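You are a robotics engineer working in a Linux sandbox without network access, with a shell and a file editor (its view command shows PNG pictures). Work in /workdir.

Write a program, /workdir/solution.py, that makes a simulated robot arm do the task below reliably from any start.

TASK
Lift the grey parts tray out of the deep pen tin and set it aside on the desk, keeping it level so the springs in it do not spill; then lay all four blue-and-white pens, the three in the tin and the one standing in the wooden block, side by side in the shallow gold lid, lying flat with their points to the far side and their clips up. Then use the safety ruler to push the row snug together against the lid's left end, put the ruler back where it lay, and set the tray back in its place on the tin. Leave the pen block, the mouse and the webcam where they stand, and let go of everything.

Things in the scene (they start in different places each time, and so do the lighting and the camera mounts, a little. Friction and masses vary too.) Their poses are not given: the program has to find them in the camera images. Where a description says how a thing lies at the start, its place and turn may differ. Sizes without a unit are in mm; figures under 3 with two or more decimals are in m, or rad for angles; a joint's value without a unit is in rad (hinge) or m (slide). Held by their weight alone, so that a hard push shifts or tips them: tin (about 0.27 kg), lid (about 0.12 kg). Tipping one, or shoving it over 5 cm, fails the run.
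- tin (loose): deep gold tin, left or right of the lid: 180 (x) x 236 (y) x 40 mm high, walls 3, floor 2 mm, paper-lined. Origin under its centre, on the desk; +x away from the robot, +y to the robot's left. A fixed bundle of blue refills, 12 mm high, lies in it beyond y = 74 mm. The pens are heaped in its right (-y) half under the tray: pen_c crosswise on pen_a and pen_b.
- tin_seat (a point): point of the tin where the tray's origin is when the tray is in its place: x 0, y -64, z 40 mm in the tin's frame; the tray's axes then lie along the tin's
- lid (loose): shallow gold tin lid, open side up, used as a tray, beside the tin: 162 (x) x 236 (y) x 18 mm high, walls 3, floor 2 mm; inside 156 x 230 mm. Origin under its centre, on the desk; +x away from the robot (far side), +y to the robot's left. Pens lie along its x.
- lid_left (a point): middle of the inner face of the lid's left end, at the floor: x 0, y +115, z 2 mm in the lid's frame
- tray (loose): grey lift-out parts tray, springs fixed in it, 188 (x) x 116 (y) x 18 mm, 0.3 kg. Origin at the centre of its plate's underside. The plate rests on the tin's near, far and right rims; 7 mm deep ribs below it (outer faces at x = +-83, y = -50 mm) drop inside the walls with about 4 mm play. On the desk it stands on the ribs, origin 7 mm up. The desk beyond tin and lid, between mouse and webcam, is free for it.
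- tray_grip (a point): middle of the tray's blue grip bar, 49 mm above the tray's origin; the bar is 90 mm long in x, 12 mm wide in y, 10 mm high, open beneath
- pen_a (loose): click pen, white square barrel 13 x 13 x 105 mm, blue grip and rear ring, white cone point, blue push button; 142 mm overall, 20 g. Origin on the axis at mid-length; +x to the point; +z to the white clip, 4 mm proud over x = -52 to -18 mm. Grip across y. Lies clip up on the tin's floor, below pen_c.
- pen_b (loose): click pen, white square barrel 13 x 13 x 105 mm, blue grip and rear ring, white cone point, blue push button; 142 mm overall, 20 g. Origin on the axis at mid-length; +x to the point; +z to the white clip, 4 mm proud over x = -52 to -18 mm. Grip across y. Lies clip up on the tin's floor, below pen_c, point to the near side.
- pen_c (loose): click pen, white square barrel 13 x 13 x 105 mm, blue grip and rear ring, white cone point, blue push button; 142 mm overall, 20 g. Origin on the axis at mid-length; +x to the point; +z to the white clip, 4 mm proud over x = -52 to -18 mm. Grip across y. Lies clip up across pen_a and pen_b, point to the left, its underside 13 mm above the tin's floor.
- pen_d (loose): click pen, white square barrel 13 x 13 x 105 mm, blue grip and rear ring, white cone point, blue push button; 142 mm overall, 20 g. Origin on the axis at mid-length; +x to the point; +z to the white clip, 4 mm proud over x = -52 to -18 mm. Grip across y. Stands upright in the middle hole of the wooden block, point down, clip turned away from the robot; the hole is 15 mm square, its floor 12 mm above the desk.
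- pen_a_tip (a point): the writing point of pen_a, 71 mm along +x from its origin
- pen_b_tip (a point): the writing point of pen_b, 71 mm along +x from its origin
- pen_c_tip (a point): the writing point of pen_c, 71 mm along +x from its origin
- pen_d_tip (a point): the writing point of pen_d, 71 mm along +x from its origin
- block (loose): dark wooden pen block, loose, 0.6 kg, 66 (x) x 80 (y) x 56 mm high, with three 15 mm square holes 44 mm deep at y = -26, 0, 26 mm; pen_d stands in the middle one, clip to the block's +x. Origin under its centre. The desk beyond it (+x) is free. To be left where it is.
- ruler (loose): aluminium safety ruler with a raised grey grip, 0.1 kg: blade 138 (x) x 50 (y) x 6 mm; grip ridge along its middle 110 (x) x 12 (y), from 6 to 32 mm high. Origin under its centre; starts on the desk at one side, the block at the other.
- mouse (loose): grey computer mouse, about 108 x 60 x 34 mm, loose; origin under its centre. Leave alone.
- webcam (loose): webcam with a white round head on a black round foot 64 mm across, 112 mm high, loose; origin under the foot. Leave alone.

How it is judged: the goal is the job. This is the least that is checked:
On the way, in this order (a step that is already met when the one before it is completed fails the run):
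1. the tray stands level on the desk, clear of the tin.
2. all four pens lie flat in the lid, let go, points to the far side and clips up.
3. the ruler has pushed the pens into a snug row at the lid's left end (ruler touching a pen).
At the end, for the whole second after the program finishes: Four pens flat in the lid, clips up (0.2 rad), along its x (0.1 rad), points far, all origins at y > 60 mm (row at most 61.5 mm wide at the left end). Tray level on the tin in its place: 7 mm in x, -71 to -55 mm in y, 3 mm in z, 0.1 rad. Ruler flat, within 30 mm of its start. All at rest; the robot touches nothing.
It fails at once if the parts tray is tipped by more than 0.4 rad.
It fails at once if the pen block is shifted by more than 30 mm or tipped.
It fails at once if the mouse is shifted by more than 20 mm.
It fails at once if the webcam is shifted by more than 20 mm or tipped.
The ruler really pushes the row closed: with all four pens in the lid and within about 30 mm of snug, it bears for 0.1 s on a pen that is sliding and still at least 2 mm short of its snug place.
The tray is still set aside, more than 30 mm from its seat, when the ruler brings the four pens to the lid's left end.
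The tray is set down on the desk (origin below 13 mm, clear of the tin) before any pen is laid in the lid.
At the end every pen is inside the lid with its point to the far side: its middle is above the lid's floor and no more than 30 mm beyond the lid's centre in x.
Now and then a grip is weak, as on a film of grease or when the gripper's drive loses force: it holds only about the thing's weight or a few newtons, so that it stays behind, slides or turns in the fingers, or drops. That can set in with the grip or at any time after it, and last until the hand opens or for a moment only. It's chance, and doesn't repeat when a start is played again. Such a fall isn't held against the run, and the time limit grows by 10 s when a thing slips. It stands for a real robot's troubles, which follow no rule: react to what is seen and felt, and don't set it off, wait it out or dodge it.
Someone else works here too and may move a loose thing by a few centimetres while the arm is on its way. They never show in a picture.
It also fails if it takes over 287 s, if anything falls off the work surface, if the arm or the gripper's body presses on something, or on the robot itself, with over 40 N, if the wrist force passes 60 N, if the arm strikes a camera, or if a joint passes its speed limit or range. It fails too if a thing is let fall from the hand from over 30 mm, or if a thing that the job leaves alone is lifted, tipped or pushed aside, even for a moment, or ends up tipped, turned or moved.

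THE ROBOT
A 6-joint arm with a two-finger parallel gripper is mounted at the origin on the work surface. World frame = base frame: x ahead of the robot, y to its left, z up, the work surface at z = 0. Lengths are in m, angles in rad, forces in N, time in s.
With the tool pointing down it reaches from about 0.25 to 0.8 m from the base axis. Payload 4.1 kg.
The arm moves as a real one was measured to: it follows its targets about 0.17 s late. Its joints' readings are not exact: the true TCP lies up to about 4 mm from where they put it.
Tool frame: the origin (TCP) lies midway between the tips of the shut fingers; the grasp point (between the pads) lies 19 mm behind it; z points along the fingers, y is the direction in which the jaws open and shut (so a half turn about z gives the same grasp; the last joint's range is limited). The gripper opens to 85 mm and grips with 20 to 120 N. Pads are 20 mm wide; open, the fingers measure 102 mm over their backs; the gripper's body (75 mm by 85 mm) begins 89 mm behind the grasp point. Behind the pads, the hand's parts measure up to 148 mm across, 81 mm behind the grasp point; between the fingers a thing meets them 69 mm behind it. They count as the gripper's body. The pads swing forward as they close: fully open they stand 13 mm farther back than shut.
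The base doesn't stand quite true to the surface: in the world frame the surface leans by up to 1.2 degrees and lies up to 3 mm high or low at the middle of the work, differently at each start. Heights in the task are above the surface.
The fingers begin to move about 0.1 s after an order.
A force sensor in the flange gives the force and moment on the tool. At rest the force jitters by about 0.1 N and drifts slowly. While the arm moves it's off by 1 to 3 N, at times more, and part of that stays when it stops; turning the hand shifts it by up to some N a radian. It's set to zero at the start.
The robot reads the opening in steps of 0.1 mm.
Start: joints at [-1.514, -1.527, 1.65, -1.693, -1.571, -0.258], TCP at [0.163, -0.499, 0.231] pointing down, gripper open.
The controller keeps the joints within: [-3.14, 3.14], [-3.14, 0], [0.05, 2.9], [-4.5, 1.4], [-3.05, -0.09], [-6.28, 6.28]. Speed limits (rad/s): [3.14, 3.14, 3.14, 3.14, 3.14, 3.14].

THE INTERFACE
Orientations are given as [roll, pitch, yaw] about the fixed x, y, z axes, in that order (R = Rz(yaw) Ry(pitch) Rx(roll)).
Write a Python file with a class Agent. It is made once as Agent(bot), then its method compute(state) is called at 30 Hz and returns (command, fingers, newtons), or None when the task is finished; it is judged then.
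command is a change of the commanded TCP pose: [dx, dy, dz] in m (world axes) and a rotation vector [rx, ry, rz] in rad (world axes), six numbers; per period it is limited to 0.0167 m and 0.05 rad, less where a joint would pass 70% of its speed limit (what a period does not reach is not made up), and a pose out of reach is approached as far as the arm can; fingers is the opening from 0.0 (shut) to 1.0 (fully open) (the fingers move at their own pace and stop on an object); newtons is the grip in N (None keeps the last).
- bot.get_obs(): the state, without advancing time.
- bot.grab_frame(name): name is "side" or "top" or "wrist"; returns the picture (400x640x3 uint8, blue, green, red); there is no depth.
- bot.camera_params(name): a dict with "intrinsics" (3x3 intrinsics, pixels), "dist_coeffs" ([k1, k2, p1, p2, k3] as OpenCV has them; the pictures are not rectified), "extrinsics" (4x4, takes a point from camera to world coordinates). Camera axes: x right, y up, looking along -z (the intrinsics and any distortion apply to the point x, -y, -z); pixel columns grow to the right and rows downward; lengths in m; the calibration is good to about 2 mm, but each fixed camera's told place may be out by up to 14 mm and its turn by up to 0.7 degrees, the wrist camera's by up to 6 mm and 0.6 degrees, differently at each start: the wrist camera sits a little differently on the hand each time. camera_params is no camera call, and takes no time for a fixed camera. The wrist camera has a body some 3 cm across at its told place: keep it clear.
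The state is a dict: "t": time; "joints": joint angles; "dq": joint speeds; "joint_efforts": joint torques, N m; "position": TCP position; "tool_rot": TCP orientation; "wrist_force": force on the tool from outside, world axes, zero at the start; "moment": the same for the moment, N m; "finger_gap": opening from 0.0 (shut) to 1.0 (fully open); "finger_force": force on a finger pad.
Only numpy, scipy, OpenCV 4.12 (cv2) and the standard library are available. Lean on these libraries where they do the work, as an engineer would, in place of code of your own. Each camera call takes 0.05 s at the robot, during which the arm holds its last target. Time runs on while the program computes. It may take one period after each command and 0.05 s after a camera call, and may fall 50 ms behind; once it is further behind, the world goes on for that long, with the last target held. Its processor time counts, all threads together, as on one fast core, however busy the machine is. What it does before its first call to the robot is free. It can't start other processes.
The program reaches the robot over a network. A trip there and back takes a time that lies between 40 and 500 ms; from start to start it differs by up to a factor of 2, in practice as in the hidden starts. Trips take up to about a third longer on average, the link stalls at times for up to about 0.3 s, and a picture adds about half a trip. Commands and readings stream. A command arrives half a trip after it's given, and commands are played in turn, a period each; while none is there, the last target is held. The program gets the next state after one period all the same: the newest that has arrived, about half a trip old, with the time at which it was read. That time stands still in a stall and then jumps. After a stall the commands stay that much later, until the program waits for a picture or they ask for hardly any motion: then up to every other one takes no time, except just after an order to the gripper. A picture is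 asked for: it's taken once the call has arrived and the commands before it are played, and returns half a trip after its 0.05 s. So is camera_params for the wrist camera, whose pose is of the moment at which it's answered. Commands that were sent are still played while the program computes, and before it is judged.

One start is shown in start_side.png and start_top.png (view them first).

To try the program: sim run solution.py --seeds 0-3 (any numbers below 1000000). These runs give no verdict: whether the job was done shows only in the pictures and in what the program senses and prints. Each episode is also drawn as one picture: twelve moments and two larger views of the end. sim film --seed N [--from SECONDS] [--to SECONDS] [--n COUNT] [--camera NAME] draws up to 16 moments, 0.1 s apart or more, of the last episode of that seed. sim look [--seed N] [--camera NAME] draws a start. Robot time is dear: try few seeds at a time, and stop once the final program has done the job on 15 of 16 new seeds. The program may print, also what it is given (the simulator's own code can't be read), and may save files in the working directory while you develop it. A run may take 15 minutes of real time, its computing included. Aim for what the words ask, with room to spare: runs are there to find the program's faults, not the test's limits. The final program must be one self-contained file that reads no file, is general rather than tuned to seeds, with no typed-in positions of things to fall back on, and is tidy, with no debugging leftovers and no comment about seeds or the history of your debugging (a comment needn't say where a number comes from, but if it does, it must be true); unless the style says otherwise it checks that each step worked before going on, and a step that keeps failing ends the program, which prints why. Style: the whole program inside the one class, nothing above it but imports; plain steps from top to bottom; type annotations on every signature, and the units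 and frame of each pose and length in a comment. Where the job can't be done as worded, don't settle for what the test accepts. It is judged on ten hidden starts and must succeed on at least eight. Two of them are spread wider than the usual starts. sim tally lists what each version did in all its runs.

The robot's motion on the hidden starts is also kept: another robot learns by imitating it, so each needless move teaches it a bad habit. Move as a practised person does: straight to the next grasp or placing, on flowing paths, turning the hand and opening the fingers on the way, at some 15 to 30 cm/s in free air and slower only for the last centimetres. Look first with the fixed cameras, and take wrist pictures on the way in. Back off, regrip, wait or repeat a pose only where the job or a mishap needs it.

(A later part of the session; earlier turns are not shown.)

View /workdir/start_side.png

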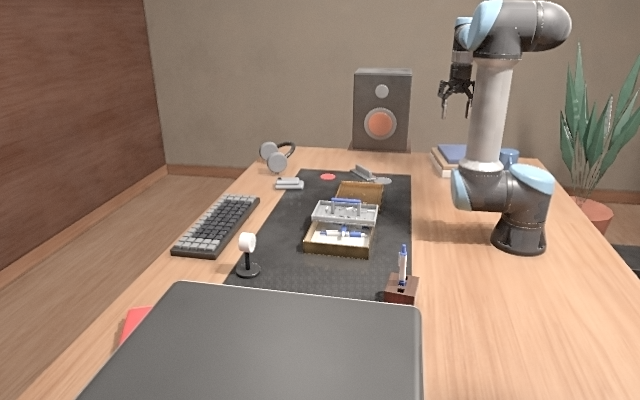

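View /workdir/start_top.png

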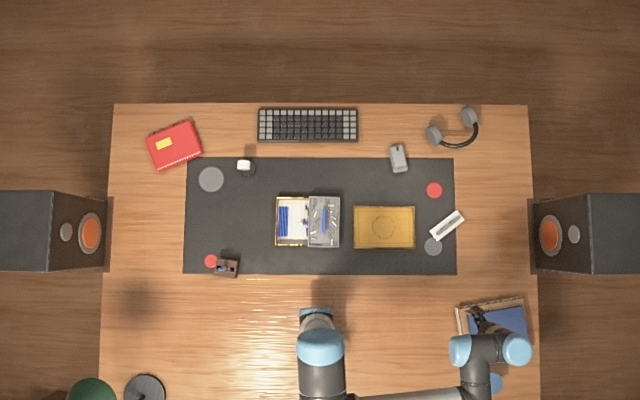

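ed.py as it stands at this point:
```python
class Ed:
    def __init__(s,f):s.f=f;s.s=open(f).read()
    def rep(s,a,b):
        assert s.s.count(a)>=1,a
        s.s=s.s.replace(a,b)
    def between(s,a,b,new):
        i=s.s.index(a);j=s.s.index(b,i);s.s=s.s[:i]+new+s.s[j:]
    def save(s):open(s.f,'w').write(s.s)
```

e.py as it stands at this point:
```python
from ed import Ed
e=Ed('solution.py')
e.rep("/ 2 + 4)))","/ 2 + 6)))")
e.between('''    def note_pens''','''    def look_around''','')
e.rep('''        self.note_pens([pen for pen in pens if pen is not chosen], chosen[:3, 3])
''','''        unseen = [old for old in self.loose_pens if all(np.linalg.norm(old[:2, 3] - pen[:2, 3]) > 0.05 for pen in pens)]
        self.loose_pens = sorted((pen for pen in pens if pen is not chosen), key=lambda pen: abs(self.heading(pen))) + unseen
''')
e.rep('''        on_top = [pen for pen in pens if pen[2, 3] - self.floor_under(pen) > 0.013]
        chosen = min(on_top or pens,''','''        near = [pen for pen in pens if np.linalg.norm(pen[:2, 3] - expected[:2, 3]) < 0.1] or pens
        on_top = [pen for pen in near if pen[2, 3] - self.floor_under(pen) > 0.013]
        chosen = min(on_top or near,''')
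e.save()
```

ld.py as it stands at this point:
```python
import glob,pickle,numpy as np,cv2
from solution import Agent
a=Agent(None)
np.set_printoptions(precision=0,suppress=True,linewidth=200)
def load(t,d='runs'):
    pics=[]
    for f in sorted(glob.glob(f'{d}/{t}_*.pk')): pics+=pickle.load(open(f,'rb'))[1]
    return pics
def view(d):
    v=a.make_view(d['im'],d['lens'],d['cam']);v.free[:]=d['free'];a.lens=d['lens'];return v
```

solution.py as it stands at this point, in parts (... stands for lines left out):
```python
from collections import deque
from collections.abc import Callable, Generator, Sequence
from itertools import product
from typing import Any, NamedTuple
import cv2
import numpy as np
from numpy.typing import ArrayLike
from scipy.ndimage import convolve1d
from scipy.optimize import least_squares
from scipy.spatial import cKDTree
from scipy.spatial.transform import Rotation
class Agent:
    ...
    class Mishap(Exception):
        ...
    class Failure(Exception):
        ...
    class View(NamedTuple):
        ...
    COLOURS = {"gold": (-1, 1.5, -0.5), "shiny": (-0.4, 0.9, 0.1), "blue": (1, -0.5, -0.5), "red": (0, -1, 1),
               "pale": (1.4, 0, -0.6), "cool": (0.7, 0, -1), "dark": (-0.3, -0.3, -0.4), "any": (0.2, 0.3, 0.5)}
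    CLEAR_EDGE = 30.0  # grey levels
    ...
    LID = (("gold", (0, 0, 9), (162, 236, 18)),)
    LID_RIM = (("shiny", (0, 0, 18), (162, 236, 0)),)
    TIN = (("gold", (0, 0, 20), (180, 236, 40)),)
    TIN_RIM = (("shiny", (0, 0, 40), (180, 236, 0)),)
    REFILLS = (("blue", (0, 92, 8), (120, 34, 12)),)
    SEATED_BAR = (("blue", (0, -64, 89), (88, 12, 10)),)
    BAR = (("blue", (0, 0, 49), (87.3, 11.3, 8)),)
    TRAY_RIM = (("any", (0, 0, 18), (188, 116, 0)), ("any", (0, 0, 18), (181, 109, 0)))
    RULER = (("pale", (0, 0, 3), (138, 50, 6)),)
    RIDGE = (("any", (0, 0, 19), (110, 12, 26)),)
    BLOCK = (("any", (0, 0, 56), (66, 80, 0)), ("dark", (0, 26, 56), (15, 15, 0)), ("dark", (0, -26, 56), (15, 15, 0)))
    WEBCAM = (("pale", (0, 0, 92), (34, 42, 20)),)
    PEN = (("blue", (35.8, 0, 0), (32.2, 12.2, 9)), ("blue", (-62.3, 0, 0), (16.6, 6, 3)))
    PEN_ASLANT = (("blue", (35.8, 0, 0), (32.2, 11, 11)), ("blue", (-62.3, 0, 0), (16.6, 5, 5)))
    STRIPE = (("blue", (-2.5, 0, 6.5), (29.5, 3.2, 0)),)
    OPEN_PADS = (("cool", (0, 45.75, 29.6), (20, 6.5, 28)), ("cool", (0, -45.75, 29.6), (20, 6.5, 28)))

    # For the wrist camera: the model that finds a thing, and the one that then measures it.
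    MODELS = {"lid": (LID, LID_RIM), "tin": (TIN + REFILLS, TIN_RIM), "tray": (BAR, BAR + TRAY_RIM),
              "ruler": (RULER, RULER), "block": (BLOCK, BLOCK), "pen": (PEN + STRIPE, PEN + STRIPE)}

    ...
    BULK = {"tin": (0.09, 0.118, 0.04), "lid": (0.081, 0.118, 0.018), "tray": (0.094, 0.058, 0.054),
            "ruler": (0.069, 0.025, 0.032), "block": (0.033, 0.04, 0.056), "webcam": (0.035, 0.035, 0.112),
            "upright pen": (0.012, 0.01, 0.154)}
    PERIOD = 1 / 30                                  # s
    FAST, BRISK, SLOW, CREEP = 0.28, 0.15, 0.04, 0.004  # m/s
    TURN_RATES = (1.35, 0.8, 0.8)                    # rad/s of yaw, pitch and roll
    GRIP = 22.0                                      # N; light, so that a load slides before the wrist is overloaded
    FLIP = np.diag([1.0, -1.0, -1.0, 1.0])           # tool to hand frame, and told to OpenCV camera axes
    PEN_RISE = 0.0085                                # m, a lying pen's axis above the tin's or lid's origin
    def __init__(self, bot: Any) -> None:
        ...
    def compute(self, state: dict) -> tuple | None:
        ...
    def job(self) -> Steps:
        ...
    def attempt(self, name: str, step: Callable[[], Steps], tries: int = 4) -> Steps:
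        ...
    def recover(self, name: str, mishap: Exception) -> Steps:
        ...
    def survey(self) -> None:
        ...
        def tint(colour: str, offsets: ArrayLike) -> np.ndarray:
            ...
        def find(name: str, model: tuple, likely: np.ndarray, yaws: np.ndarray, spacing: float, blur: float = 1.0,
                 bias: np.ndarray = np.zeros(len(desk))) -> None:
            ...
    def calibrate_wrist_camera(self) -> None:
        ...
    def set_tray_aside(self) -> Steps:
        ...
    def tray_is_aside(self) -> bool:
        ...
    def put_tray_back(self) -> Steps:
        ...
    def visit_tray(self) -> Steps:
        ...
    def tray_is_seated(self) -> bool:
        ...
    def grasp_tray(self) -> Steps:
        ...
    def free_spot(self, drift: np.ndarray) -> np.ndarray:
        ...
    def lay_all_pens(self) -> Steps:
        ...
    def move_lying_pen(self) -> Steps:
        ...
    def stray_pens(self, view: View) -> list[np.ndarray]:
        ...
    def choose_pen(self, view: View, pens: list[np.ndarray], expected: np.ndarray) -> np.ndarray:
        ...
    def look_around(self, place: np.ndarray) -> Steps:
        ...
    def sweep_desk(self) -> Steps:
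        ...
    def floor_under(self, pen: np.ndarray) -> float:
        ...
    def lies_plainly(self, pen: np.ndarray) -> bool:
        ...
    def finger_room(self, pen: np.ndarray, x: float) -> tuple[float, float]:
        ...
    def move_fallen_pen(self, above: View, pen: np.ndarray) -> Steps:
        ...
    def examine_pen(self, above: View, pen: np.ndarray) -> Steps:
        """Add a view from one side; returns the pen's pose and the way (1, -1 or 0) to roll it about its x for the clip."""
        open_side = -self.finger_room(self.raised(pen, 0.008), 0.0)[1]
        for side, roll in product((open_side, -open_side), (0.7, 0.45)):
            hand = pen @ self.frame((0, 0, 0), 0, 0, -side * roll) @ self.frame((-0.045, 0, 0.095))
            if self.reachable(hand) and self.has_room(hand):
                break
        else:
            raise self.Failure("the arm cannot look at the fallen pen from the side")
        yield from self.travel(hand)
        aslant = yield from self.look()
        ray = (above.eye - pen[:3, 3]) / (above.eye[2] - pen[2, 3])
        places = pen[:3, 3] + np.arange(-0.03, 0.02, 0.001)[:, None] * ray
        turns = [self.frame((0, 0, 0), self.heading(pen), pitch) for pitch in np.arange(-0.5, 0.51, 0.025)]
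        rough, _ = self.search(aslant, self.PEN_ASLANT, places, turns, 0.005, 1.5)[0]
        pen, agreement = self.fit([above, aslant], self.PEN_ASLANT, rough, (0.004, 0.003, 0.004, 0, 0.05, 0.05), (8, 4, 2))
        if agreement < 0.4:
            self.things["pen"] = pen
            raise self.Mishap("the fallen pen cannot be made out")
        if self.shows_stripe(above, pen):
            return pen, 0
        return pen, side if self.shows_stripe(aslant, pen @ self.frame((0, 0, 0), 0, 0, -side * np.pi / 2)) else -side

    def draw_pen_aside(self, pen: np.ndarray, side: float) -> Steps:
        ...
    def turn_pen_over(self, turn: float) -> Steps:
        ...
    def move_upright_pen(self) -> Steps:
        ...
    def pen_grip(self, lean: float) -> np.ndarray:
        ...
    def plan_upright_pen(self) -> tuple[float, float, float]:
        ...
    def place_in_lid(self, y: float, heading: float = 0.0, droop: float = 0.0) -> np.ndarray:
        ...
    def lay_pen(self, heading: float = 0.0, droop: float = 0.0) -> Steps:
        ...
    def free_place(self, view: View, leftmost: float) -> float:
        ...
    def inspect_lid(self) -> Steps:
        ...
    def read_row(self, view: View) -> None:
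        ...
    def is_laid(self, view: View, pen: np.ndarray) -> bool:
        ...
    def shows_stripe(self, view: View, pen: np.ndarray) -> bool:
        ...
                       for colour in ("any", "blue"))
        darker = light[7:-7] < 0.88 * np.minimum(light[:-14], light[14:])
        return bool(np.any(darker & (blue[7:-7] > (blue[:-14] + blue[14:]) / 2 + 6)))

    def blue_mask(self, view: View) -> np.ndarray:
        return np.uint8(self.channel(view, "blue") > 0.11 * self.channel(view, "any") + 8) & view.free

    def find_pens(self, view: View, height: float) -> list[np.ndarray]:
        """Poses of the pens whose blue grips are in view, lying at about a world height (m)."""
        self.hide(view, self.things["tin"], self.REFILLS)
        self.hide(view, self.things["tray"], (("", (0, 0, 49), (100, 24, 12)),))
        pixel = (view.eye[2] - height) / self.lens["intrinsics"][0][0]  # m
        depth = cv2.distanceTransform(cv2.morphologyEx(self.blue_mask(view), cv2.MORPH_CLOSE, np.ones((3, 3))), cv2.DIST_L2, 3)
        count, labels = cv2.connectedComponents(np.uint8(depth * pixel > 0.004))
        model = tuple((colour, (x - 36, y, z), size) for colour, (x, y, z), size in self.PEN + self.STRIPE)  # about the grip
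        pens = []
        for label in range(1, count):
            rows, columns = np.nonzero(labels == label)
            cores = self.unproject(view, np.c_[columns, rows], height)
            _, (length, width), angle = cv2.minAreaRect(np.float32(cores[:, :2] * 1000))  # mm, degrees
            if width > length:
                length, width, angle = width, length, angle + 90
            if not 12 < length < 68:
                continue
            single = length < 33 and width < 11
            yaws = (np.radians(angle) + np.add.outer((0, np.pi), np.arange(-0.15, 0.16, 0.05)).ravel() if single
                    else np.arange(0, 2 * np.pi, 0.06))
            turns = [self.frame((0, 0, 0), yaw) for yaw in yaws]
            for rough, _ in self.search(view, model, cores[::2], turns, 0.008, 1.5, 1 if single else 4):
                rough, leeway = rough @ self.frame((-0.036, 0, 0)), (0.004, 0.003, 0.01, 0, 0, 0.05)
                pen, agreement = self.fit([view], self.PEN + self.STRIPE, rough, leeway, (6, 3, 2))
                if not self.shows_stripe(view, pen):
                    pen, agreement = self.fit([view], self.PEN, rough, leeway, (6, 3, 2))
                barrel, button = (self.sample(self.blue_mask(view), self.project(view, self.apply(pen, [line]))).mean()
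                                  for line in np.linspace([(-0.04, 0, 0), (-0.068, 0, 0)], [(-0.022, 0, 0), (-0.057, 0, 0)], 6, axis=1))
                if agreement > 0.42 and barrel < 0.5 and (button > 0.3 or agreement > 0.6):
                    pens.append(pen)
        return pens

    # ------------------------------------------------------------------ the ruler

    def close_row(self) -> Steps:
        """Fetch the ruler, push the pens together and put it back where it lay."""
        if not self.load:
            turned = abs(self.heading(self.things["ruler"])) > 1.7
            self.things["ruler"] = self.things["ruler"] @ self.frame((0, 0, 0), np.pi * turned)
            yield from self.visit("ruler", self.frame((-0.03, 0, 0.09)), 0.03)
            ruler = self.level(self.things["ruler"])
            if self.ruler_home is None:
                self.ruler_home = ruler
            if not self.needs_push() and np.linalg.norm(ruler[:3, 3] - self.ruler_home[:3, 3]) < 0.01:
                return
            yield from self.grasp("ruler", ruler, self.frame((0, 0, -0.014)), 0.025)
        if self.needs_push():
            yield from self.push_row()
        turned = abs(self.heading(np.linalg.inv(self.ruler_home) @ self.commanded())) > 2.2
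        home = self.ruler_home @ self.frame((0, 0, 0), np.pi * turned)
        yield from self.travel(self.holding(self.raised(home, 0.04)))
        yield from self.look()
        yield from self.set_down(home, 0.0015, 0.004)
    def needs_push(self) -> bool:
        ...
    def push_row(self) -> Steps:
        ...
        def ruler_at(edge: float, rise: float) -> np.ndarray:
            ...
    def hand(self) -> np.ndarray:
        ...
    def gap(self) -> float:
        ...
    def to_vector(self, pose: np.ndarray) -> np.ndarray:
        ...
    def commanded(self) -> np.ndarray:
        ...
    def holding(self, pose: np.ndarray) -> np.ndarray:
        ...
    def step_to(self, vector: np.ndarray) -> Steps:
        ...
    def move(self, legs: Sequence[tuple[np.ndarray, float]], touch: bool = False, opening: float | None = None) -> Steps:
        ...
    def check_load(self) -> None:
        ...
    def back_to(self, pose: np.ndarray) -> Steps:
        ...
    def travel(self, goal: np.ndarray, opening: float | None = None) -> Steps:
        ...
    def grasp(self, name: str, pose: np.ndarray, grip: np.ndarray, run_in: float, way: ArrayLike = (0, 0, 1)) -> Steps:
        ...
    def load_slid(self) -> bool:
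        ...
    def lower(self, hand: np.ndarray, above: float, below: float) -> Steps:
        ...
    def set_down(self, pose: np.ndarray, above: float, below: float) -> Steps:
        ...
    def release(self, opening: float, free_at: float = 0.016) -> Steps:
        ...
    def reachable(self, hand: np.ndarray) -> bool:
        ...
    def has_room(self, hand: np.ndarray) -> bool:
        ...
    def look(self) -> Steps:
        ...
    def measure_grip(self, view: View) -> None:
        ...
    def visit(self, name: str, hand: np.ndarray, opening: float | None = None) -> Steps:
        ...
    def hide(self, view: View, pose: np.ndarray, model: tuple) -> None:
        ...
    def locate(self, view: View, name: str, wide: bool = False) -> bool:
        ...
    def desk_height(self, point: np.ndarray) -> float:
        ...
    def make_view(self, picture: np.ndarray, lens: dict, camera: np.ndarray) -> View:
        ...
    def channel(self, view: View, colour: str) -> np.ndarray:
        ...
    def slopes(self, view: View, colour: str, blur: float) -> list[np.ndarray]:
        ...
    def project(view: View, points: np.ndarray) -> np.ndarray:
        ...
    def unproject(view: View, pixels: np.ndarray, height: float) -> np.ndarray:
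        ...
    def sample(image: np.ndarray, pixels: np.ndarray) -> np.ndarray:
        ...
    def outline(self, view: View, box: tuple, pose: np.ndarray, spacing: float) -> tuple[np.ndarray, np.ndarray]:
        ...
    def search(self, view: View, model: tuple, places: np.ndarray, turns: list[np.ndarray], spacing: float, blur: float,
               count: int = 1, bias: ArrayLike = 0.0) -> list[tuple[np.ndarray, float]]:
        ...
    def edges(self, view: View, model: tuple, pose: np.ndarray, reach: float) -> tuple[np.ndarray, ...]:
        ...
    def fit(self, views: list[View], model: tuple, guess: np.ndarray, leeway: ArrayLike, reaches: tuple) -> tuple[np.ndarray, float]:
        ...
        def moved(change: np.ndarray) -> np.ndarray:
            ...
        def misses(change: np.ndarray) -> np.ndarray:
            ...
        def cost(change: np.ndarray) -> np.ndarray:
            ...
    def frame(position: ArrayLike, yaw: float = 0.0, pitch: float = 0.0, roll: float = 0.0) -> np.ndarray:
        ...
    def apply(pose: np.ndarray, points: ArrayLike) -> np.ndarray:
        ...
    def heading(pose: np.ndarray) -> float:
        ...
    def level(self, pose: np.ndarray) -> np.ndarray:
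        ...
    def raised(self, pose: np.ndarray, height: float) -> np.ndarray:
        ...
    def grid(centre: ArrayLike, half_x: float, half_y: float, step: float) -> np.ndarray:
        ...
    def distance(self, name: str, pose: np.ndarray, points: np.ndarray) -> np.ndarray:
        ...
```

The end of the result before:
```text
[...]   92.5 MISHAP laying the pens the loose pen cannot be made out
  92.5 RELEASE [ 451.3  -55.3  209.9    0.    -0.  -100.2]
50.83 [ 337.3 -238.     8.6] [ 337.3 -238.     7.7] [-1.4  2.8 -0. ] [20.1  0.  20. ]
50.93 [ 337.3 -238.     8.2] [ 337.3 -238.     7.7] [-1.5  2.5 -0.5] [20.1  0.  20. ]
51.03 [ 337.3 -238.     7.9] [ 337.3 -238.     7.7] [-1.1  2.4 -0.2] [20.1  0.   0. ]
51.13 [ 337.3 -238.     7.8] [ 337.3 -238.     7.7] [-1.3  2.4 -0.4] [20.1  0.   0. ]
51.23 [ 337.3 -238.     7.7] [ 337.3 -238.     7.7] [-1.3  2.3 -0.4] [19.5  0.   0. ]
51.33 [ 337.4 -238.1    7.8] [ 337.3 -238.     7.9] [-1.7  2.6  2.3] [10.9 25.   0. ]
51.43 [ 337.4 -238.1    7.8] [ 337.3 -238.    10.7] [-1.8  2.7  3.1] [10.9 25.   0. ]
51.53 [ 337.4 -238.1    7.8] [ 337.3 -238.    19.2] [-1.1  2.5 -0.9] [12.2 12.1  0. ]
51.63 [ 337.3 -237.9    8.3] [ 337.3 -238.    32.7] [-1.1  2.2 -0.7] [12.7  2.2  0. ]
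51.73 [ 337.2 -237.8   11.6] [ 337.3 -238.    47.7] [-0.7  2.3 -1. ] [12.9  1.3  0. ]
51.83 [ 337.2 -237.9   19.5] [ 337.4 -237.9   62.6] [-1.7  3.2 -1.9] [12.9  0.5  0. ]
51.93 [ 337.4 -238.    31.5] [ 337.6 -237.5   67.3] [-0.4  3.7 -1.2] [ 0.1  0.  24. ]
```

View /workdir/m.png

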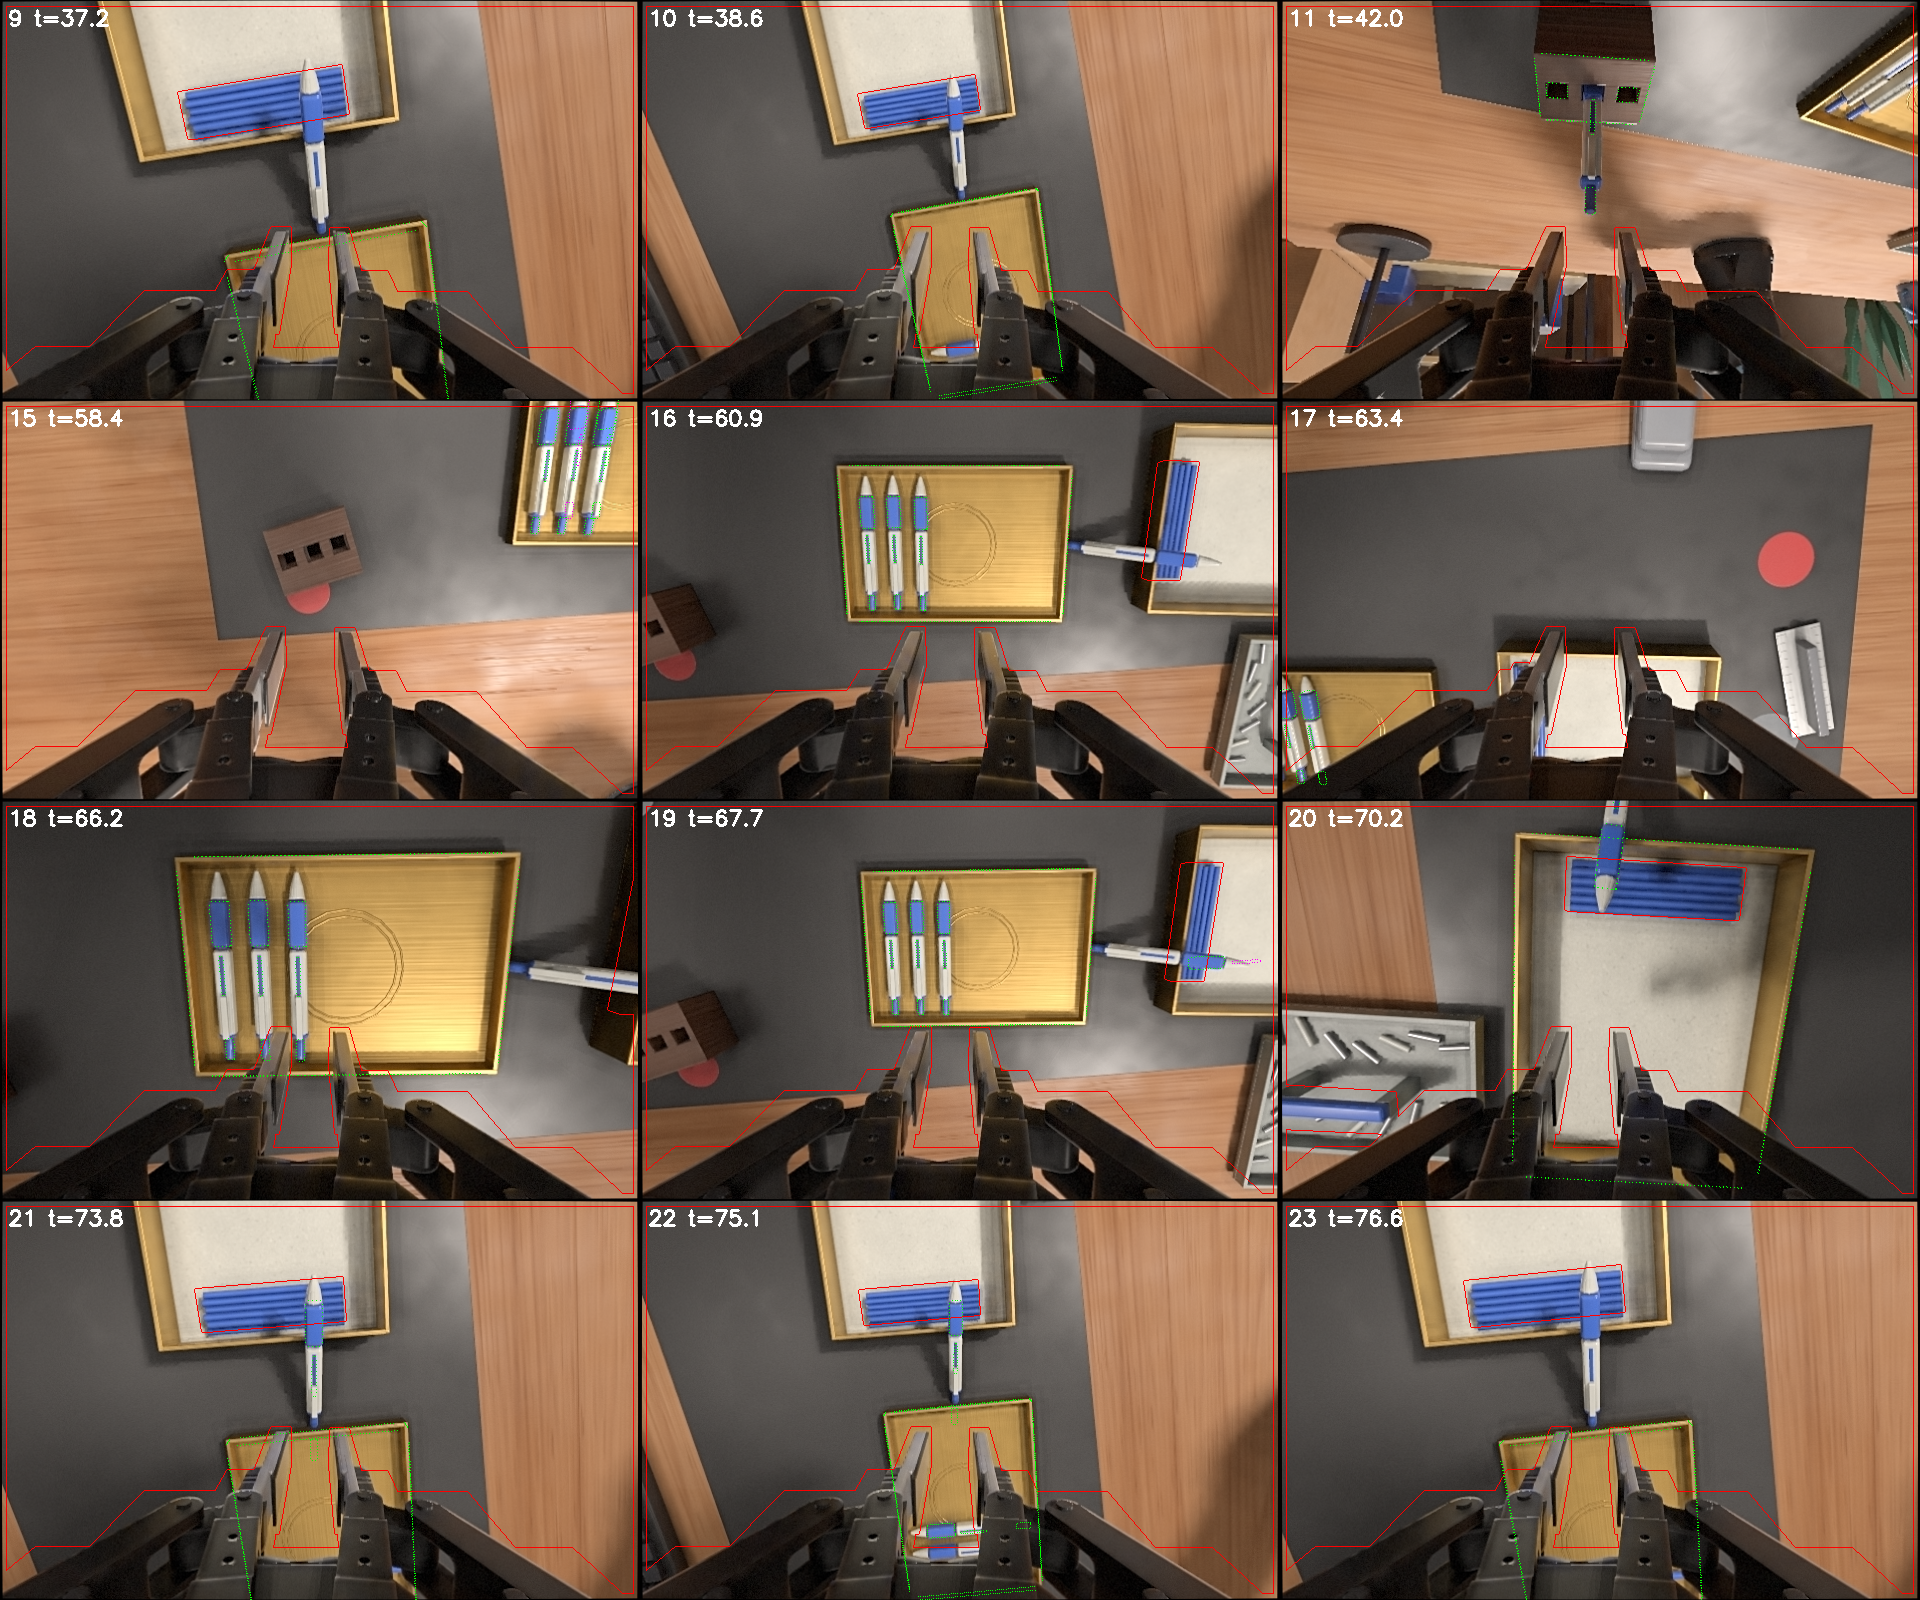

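```bash
cd /workdir && cp solution.py sol_v8.py && cat > e.py <<'E'
from ed import Ed
e=Ed('solution.py')
e.rep('''    STRIPE = ((''','''    BARREL = (("any", (-18, 0, 0), (68, 12, 12)),)
    STRIPE = ((''')
e.between('''    def find_pens''','''    # ------------------------------------------------------------------ the ruler''','''    def find_pens(self, view: View, height: float) -> list[np.ndarray]:
        """Poses of the pens in view, lying at about a world height (m), each found from its blue grip or its button."""
        others = view._replace(free=view.free.copy(), cache={})
        self.hide(others, self.things["tin"], (("", (0, 92, 8), (126, 40, 14)),))  # the refills
        self.hide(others, self.things["tray"], (("", (0, 0, 49), (100, 24, 12)),))  # the bar
        blue = cv2.morphologyEx(self.blue_mask(others), cv2.MORPH_CLOSE, np.ones((3, 3)))
        depth = cv2.distanceTransform(blue, cv2.DIST_L2, 3) * (view.eye[2] - height) / self.lens["intrinsics"][0][0]  # m
        pens: list[np.ndarray] = []

        # The part's x on the pen and its least half width (m), and the lengths (mm) that its core may have.
        for x, half, (shortest, longest) in ((0.036, 0.004, (12, 68)), (-0.062, 0.002, (6, 22))):
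            body = self.PEN + self.BARREL * (x < 0)
            model = tuple((colour, np.subtract(centre, (1000 * x, 0, 0)), size) for colour, centre, size in body + self.STRIPE)
            count, labels = cv2.connectedComponents(np.uint8(depth > half))
            for label in range(1, count):
                rows, columns = np.nonzero(labels == label)
                cores = self.unproject(view, np.c_[columns, rows], height)
                _, (length, width), angle = cv2.minAreaRect(np.float32(cores[:, :2] * 1000))  # mm, degrees
                if width > length:
                    length, width, angle = width, length, angle + 90
                if not shortest < length < longest or self.covers(pens, cores.mean(axis=0), x):
                    continue
                single = x > 0 and length < 33 and width < 11
                yaws = (np.radians(angle) + np.add.outer((0, np.pi), np.arange(-0.15, 0.16, 0.05)).ravel() if single
                        else np.arange(0, 2 * np.pi, 0.06))
                turns = [self.frame((0, 0, 0), yaw) for yaw in yaws]
                for rough, _ in self.search(view, model, cores[::2], turns, 0.008, 1.5, 1 if single or x < 0 else 4):
                    rough, leeway = rough @ self.frame((-x, 0, 0)), (0.004, 0.003, 0.01, 0, 0, 0.05)
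                    pen, agreement = self.fit([view], body + self.STRIPE, rough, leeway, (6, 3, 2))
                    if not self.shows_stripe(view, pen):
                        pen, agreement = self.fit([view], body, rough, leeway, (6, 3, 2))
                    if agreement > 0.35 and self.has_pen_colours(view, pen) and not self.covers(pens, pen[:3, 3], 0.0):
                        pens.append(pen)
        return pens

    def covers(self, pens: list[np.ndarray], point: np.ndarray, x: float) -> bool:
        """Whether one of the pens has its place x (m, pen frame) at a point (m, world)."""
        return any(np.all(np.abs(self.apply(np.linalg.inv(pen), point)[:2] - (x, 0)) < (0.012, 0.007)) for pen in pens)

    def has_pen_colours(self, view: View, pen: np.ndarray) -> bool:
        """Whether a pose has its middle in sight, a blue grip, a barrel that is not blue, and a button blue or hidden."""
        stretches = np.array([(0.024, 0.048), (-0.014, 0.009), (-0.044, -0.022), (-0.068, -0.057)])  # m, pen frame
        pixels = self.project(view, self.apply(pen, np.linspace(*stretches.T, 8, axis=1)[..., None] * (1, 0, 0)))
        grip, _, barrel, button = self.sample(self.blue_mask(view), pixels).mean(axis=1)
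        _, middle_seen, _, button_seen = self.sample(view.free, pixels).mean(axis=1)
        return bool(grip > 0.5 and middle_seen > 0.9 and barrel < 0.5 and button + 1 - button_seen > 0.3)

''')
e.rep('''        rough, _ = self.search(aslant, self.PEN_ASLANT, places, turns, 0.005, 1.5)[0]
        pen, agreement = self.fit([above, aslant], self.PEN_ASLANT, rough''','''        rough, _ = self.search(aslant, self.PEN_ASLANT + self.BARREL, places, turns, 0.005, 1.5)[0]
        pen, agreement = self.fit([above, aslant], self.PEN_ASLANT + self.BARREL, rough''')
e.rep('''        return np.uint8(self.channel(view, "blue") >''','''        """1 where the picture is blue."""
        return np.uint8(self.channel(view, "blue") >''')
e.save()
E
python3 e.py; cat > fp.py <<'E'
from ld import *
import os,time,sys,re
import sol_v8
b=sol_v8.Agent(None)
num=lambda l:np.array(l[l.index('[')+1:l.index(']')].split(),float)
pose=lambda n:a.frame(n[:3]/1000,*np.radians(n[[5,4,3]]))
for D in sys.argv[1:]:
  for f in glob.glob(D+'/*.log'):
    t=os.path.basename(f)[:5];L=open(f).read().split('\n');P=load(t,D);i=None;done=set()
    for k,l in enumerate(L):
        if 'locate tin' in l:a.things['tin']=pose(num(l))
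        if 'RELEASE' in l and 'tray' not in a.things:a.things['tray']=a.raised(pose(num(l)),-.032)
        if 'LOOK' in l:
            i=int(l.split()[2])
            if 'tray' in a.things and i<len(P) and i<26 and P[i]['gap']>.02 and abs(P[i]['hand'][2,2])>.99:
                d=P[i];v=a.make_view(d['im'],d['lens'],d['cam']);a.lens=b.lens=d['lens'];b.things=a.things
                inner=500*d['gap']
                for side in(-1,1):a.hide(v,d['hand'],(("", (0, side * (inner + 4), 33), (22, 10, 66)), ("", (0, side * (inner + 10), 75), (20, 20, 40)),("", (-5, side * (inner + 22), 93), (32, 44, 36)), ("", (-20, side * 40, 105), (46, 80, 20))))
                h=a.things['tin'][2,3]+.012;t0=time.time();n=a.find_pens(v,h);t0=time.time()-t0;o=b.find_pens(v,h)
                f_=lambda ps:sorted(tuple(int(round(x)) for x in (*p[:3,3]*1000,np.degrees(a.heading(p)))) for p in ps)
                if len(n)!=len(o) or (n and np.abs(np.array(f_(n))-f_(o)).max()>2) or t0>.15:print(D,t,i,'%.2f'%t0,'new',f_(n),'old',f_(o))
    a.things={}
E
python3 fp.py runs runs1 runs2
```

```text
runs 47955 11 0.15 new [(336, -238, 12, -7)] old [(336, -238, 12, -7), (483, -50, 10, 4)]
runs 00131 9 0.19 new [] old []
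runs 00131 10 0.28 new [(442, -107, 36, -100)] old []
runs 00131 14 0.27 new [(483, -142, -1, -36)] old []
runs 00131 15 0.27 new [(462, 112, 5, -4), (465, 140, 4, -4), (467, 168, 4, -4)] old [(462, 112, 5, -4), (465, 140, 4, -4), (467, 168, 4, -4)]
runs 00131 16 0.59 new [(443, -105, 34, -101), (463, 113, 4, -4), (466, 142, 3, -4), (468, 170, 4, -4)] old [(463, 113, 4, -4), (466, 142, 3, -4), (468, 170, 4, -4)]
runs 00131 17 0.13 new [(466, 106, 11, -5), (468, 133, 11, -5)] old [(466, 106, 11, -5), (467, 103, 14, -5), (467, 103, 14, -5), (467, 103, 14, -5), (468, 133, 11, -5)]
runs 00131 18 0.17 new [(463, 114, 8, -4), (466, 141, 9, -4), (468, 170, 5, -4)] old [(463, 114, 8, -4), (466, 141, 9, -4), (468, 170, 5, -4)]
runs 00131 19 0.61 new [(443, -103, 36, -101), (463, 113, 6, -4), (466, 142, 5, -4), (468, 170, 3, -4)] old [(463, 113, 6, -4), (466, 142, 5, -4), (468, 170, 3, -4)]
runs 00131 20 0.14 new [] old [(445, -101, 60, -99)]
runs 00131 22 0.40 new [] old [(444, -95, 41, -101), (462, 114, 13, -6)]
runs 00131 23 0.32 new [(443, -108, 33, -100)] old []
runs 00131 24 0.32 new [(442, -106, 31, -100)] old [(444, -95, 41, -101), (462, 114, 13, -5), (535, 134, 15, 176)]
runs 00131 25 0.17 new [(464, 114, 8, -4), (467, 141, 9, -4), (468, 170, 6, -4)] old [(464, 114, 8, -4), (467, 141, 9, -4), (468, 170, 6, -4)]
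runs 70296 7 0.20 new [(463, 142, 14, 8), (476, 295, 17, 3), (512, -96, 17, 170)] old [(463, 142, 14, 8), (476, 295, 17, 3), (512, -96, 17, 170)]
runs 70296 9 0.28 new [(512, -103, 10, 170), (526, 34, 58, -48), (573, -20, 44, 131), (603, -53, 13, -57)] old [(512, -103, 10, 170), (571, -20, 43, 129)]
runs 70296 11 0.21 new [(512, -103, 10, 170), (575, -18, 52, 132)] old [(512, -103, 10, 170), (575, -18, 52, 132)]
runs1 32501 8 0.25 new [(572, 242, 12, -169), (582, 45, 9, -1)] old [(572, 242, 12, -169), (582, 45, 9, -1)]
runs1 17778 14 0.09 new [(526, 171, 16, -54), (539, 256, 12, -5)] old [(526, 171, 16, -54), (539, 256, 12, -5), (542, 283, 13, -5), (543, 305, 23, -6)]
runs1 03999 6 0.15 new [(488, -118, 3, -5), (494, 82, 8, -5), (497, 9, 2, 170), (501, -112, 14, -5)] old [(488, -118, 3, -5), (494, 82, 8, -5), (497, 9, 2, 170), (501, -112, 14, -5), (501, -112, 14, -5), (501, -112, 14, -5)]
runs1 21842 6 0.23 new [(475, 17, 8, 179), (483, 91, 13, -5)] old [(475, 17, 8, 179), (483, 91, 13, -5)]
runs1 21842 8 0.20 new [(477, 18, 13, 179), (532, -139, 9, -5)] old [(477, 18, 13, 179), (532, -139, 9, -5)]
runs1 21842 13 0.07 new [] old [(522, -202, 16, -5)]
runs1 67928 4 0.16 new [(499, -140, 11, -15), (501, -108, 28, 94), (511, -67, 15, -179)] old [(499, -140, 11, -15), (501, -108, 28, 94), (511, -67, 15, -179)]
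runs2 64513 19 0.13 new [(594, -123, 20, -95)] old [(535, -186, 3, -5), (594, -123, 20, -95)]
runs2 47955 10 0.11 new [] old [(381, -213, 32, 51)]
runs2 00131 3 0.17 new [] old []
runs2 00131 11 0.24 new [(398, -88, 7, -149)] old [(398, -88, 7, -149)]
runs2 52049 5 0.09 new [(391, -196, 12, -3), (394, -236, 26, 83), (401, -269, 11, -167)] old [(391, -196, 12, -3), (394, -236, 26, 83), (399, -271, 1, -166), (649, -184, 28, -176)]
runs2 52049 10 0.05 new [(390, -196, 13, -3), (400, -269, 12, -167)] old [(390, -196, 13, -3), (399, -270, 8, -166)]
runs2 87189 9 0.15 new [(609, -28, 12, 4), (610, -55, 11, 4)] old [(603, -25, 31, 30), (609, -28, 12, 4), (610, -55, 11, 4)]
runs2 03188 4 0.19 new [(537, 252, 10, -5), (541, 179, 6, -180), (542, 218, 24, 76)] old [(537, 252, 10, -5), (541, 179, 6, -180), (542, 218, 24, 76)]
runs2 03188 6 0.15 new [(535, 254, 11, -5), (539, 181, 7, 180), (540, 62, 8, -5)] old [(535, 254, 11, -5), (539, 181, 7, 180), (540, 62, 8, -5)]
runs2 70296 7 0.20 new [(464, 129, 25, 2), (476, 295, 17, 3), (512, -96, 18, 170)] old [(464, 129, 25, 2), (476, 295, 17, 3), (512, -96, 18, 170)]
runs2 70296 9 0.21 new [(464, 129, 25, 2), (476, 295, 17, 3), (512, -95, 18, 170)] old [(464, 129, 25, 2), (476, 295, 17, 3), (512, -95, 18, 170)]
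runs2 25208 21 0.28 new [(578, -154, 9, 2), (579, -140, 11, 3), (579, -114, 9, 3), (580, -124, 17, 14)] old [(578, -154, 9, 2), (579, -140, 11, 3), (579, -126, 12, 3), (580, -124, 17, 14)]
```

```bash
cd /workdir && cat > fv.py <<'E'
from ld import *
import sys
num=lambda l:np.array(l[l.index('[')+1:l.index(']')].split(),float)
pose=lambda n:a.frame(n[:3]/1000,*np.radians(n[[5,4,3]]))
out=[];F=a.fit;H=a.has_pen_colours
def fit(*k):
    r=F(*k);fit.last=r[1];fit.all.append(r);return r
def has(v,p):
    r=H(v,p);print('   ',p[:3,3]*1000,round(np.degrees(a.heading(p))),round(fit.last,2),r);return r
a.fit=fit;a.has_pen_colours=has
for s in sys.argv[1:]:
    D,t,j=s.split('/');j=int(j);print(s);a.things={};fit.all=[]
    for l in open(f'{D}/{t}.log'):
        if 'locate tin' in l:a.things['tin']=pose(num(l))
        if 'RELEASE' in l and 'tray' not in a.things:a.things['tray']=a.raised(pose(num(l)),-.032)
        if 'LOOK' in l and int(l.split()[2])==j:break
    d=load(t,D)[j];v=a.make_view(d['im'],d['lens'],d['cam']);a.lens=d['lens'];inner=500*d['gap']
    for side in(-1,1):a.hide(v,d['hand'],(("", (0, side * (inner + 4), 33), (22, 10, 66)), ("", (0, side * (inner + 10), 75), (20, 20, 40)),("", (-5, side * (inner + 22), 93), (32, 44, 36)), ("", (-20, side * 40, 105), (46, 80, 20))))
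    ps=a.find_pens(v,a.things['tin'][2,3]+.012);im=v.image.astype(np.uint8)
    for p,c in [(x[0],(255,0,255)) for x in fit.all]+[(p,(0,255,0)) for p in ps]:
        u=a.project(v,a.apply(p,[(-.071,0,0),(.071,0,0)])).astype(int);cv2.arrowedLine(im,tuple(u[0]),tuple(u[1]),c,1,tipLength=.05)
    out.append(im)
out+=[out[0]*0]*(-len(out)%3)
cv2.imwrite('m.png',np.vstack([np.hstack(out[i:i+3]) for i in range(0,len(out),3)]))
E
python3 fv.py runs/70296/9 runs/00131/9 runs/00131/14 runs/00131/22 runs2/87189/9 runs2/25208/21; grep -n "ROW\|LOOK" runs2/25208.log | tail -9
```

View /workdir/m.png

```text
runs/70296/9
    [526.  34.  58.] -48 0.74 True
    [ 512. -103.   10.] 170 0.98 True
    [603. -53.  13.] -57 0.39 True
    [573. -20.  44.] 131 0.83 True
runs/00131/9
    [ 502. -132.    7.] -12 0.46 False
    [454. -37.  26.] 82 0.38 False
runs/00131/14
    [ 421. -150.   20.] 67 0.42 False
    [ 434. -103.    1.] -111 0.52 False
    [ 483. -142.   -1.] -36 0.41 True
runs/00131/22
    [462. 114.  13.] -6 0.88 False
    [ 500. -132.   15.] -14 0.43 False
    [ 442. -108.   42.] -100 0.63 False
runs2/87189/9
    [609. -28.  12.] 4 0.93 True
    [603. -25.  31.] 30 0.45 True
    [610. -55.  11.] 4 0.93 True
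runs2/25208/21
    [ 578. -154.    9.] 2 0.82 True
    [ 580. -124.   17.] 14 0.51 True
    [ 579. -140.   11.] 3 0.78 True
    [ 579. -126.   12.] 3 0.77 True
    [ 578. -127.   10.] 3 0.74 True
    [ 579. -114.    9.] 3 0.49 True
87:  54.0 LOOK 15 [ 350.8 -362.6   90.1    0.     0.    36. ] gap 30.0
92:  57.4 LOOK 16 [ 553.6 -263.5   88.3    0.     0.     2.6] gap 10.4
99:  57.4 ROW [92.3 65.6 38.9 12.6] 0
101:  61.0 LOOK 17 [ 552.  -209.1   88.7   -0.    -0.     2.5] gap 10.4
108:  61.0 ROW [109.2  69.9  83.   95.7] 0
110:  62.8 LOOK 18 [ 381.  -357.    55.6    0.    -0.    36.6] gap 10.4
113:  66.9 LOOK 19 [324.5   6.9 115.8  -0.   -0.    4.3] gap 36.0
119:  70.5 LOOK 20 [555.6  24.2 108.3   0.    0.1   4.2] gap 10.5
124:  73.2 LOOK 21 [540.5  24.  152.6  -0.   -0.1   4.3] gap 36.0
```

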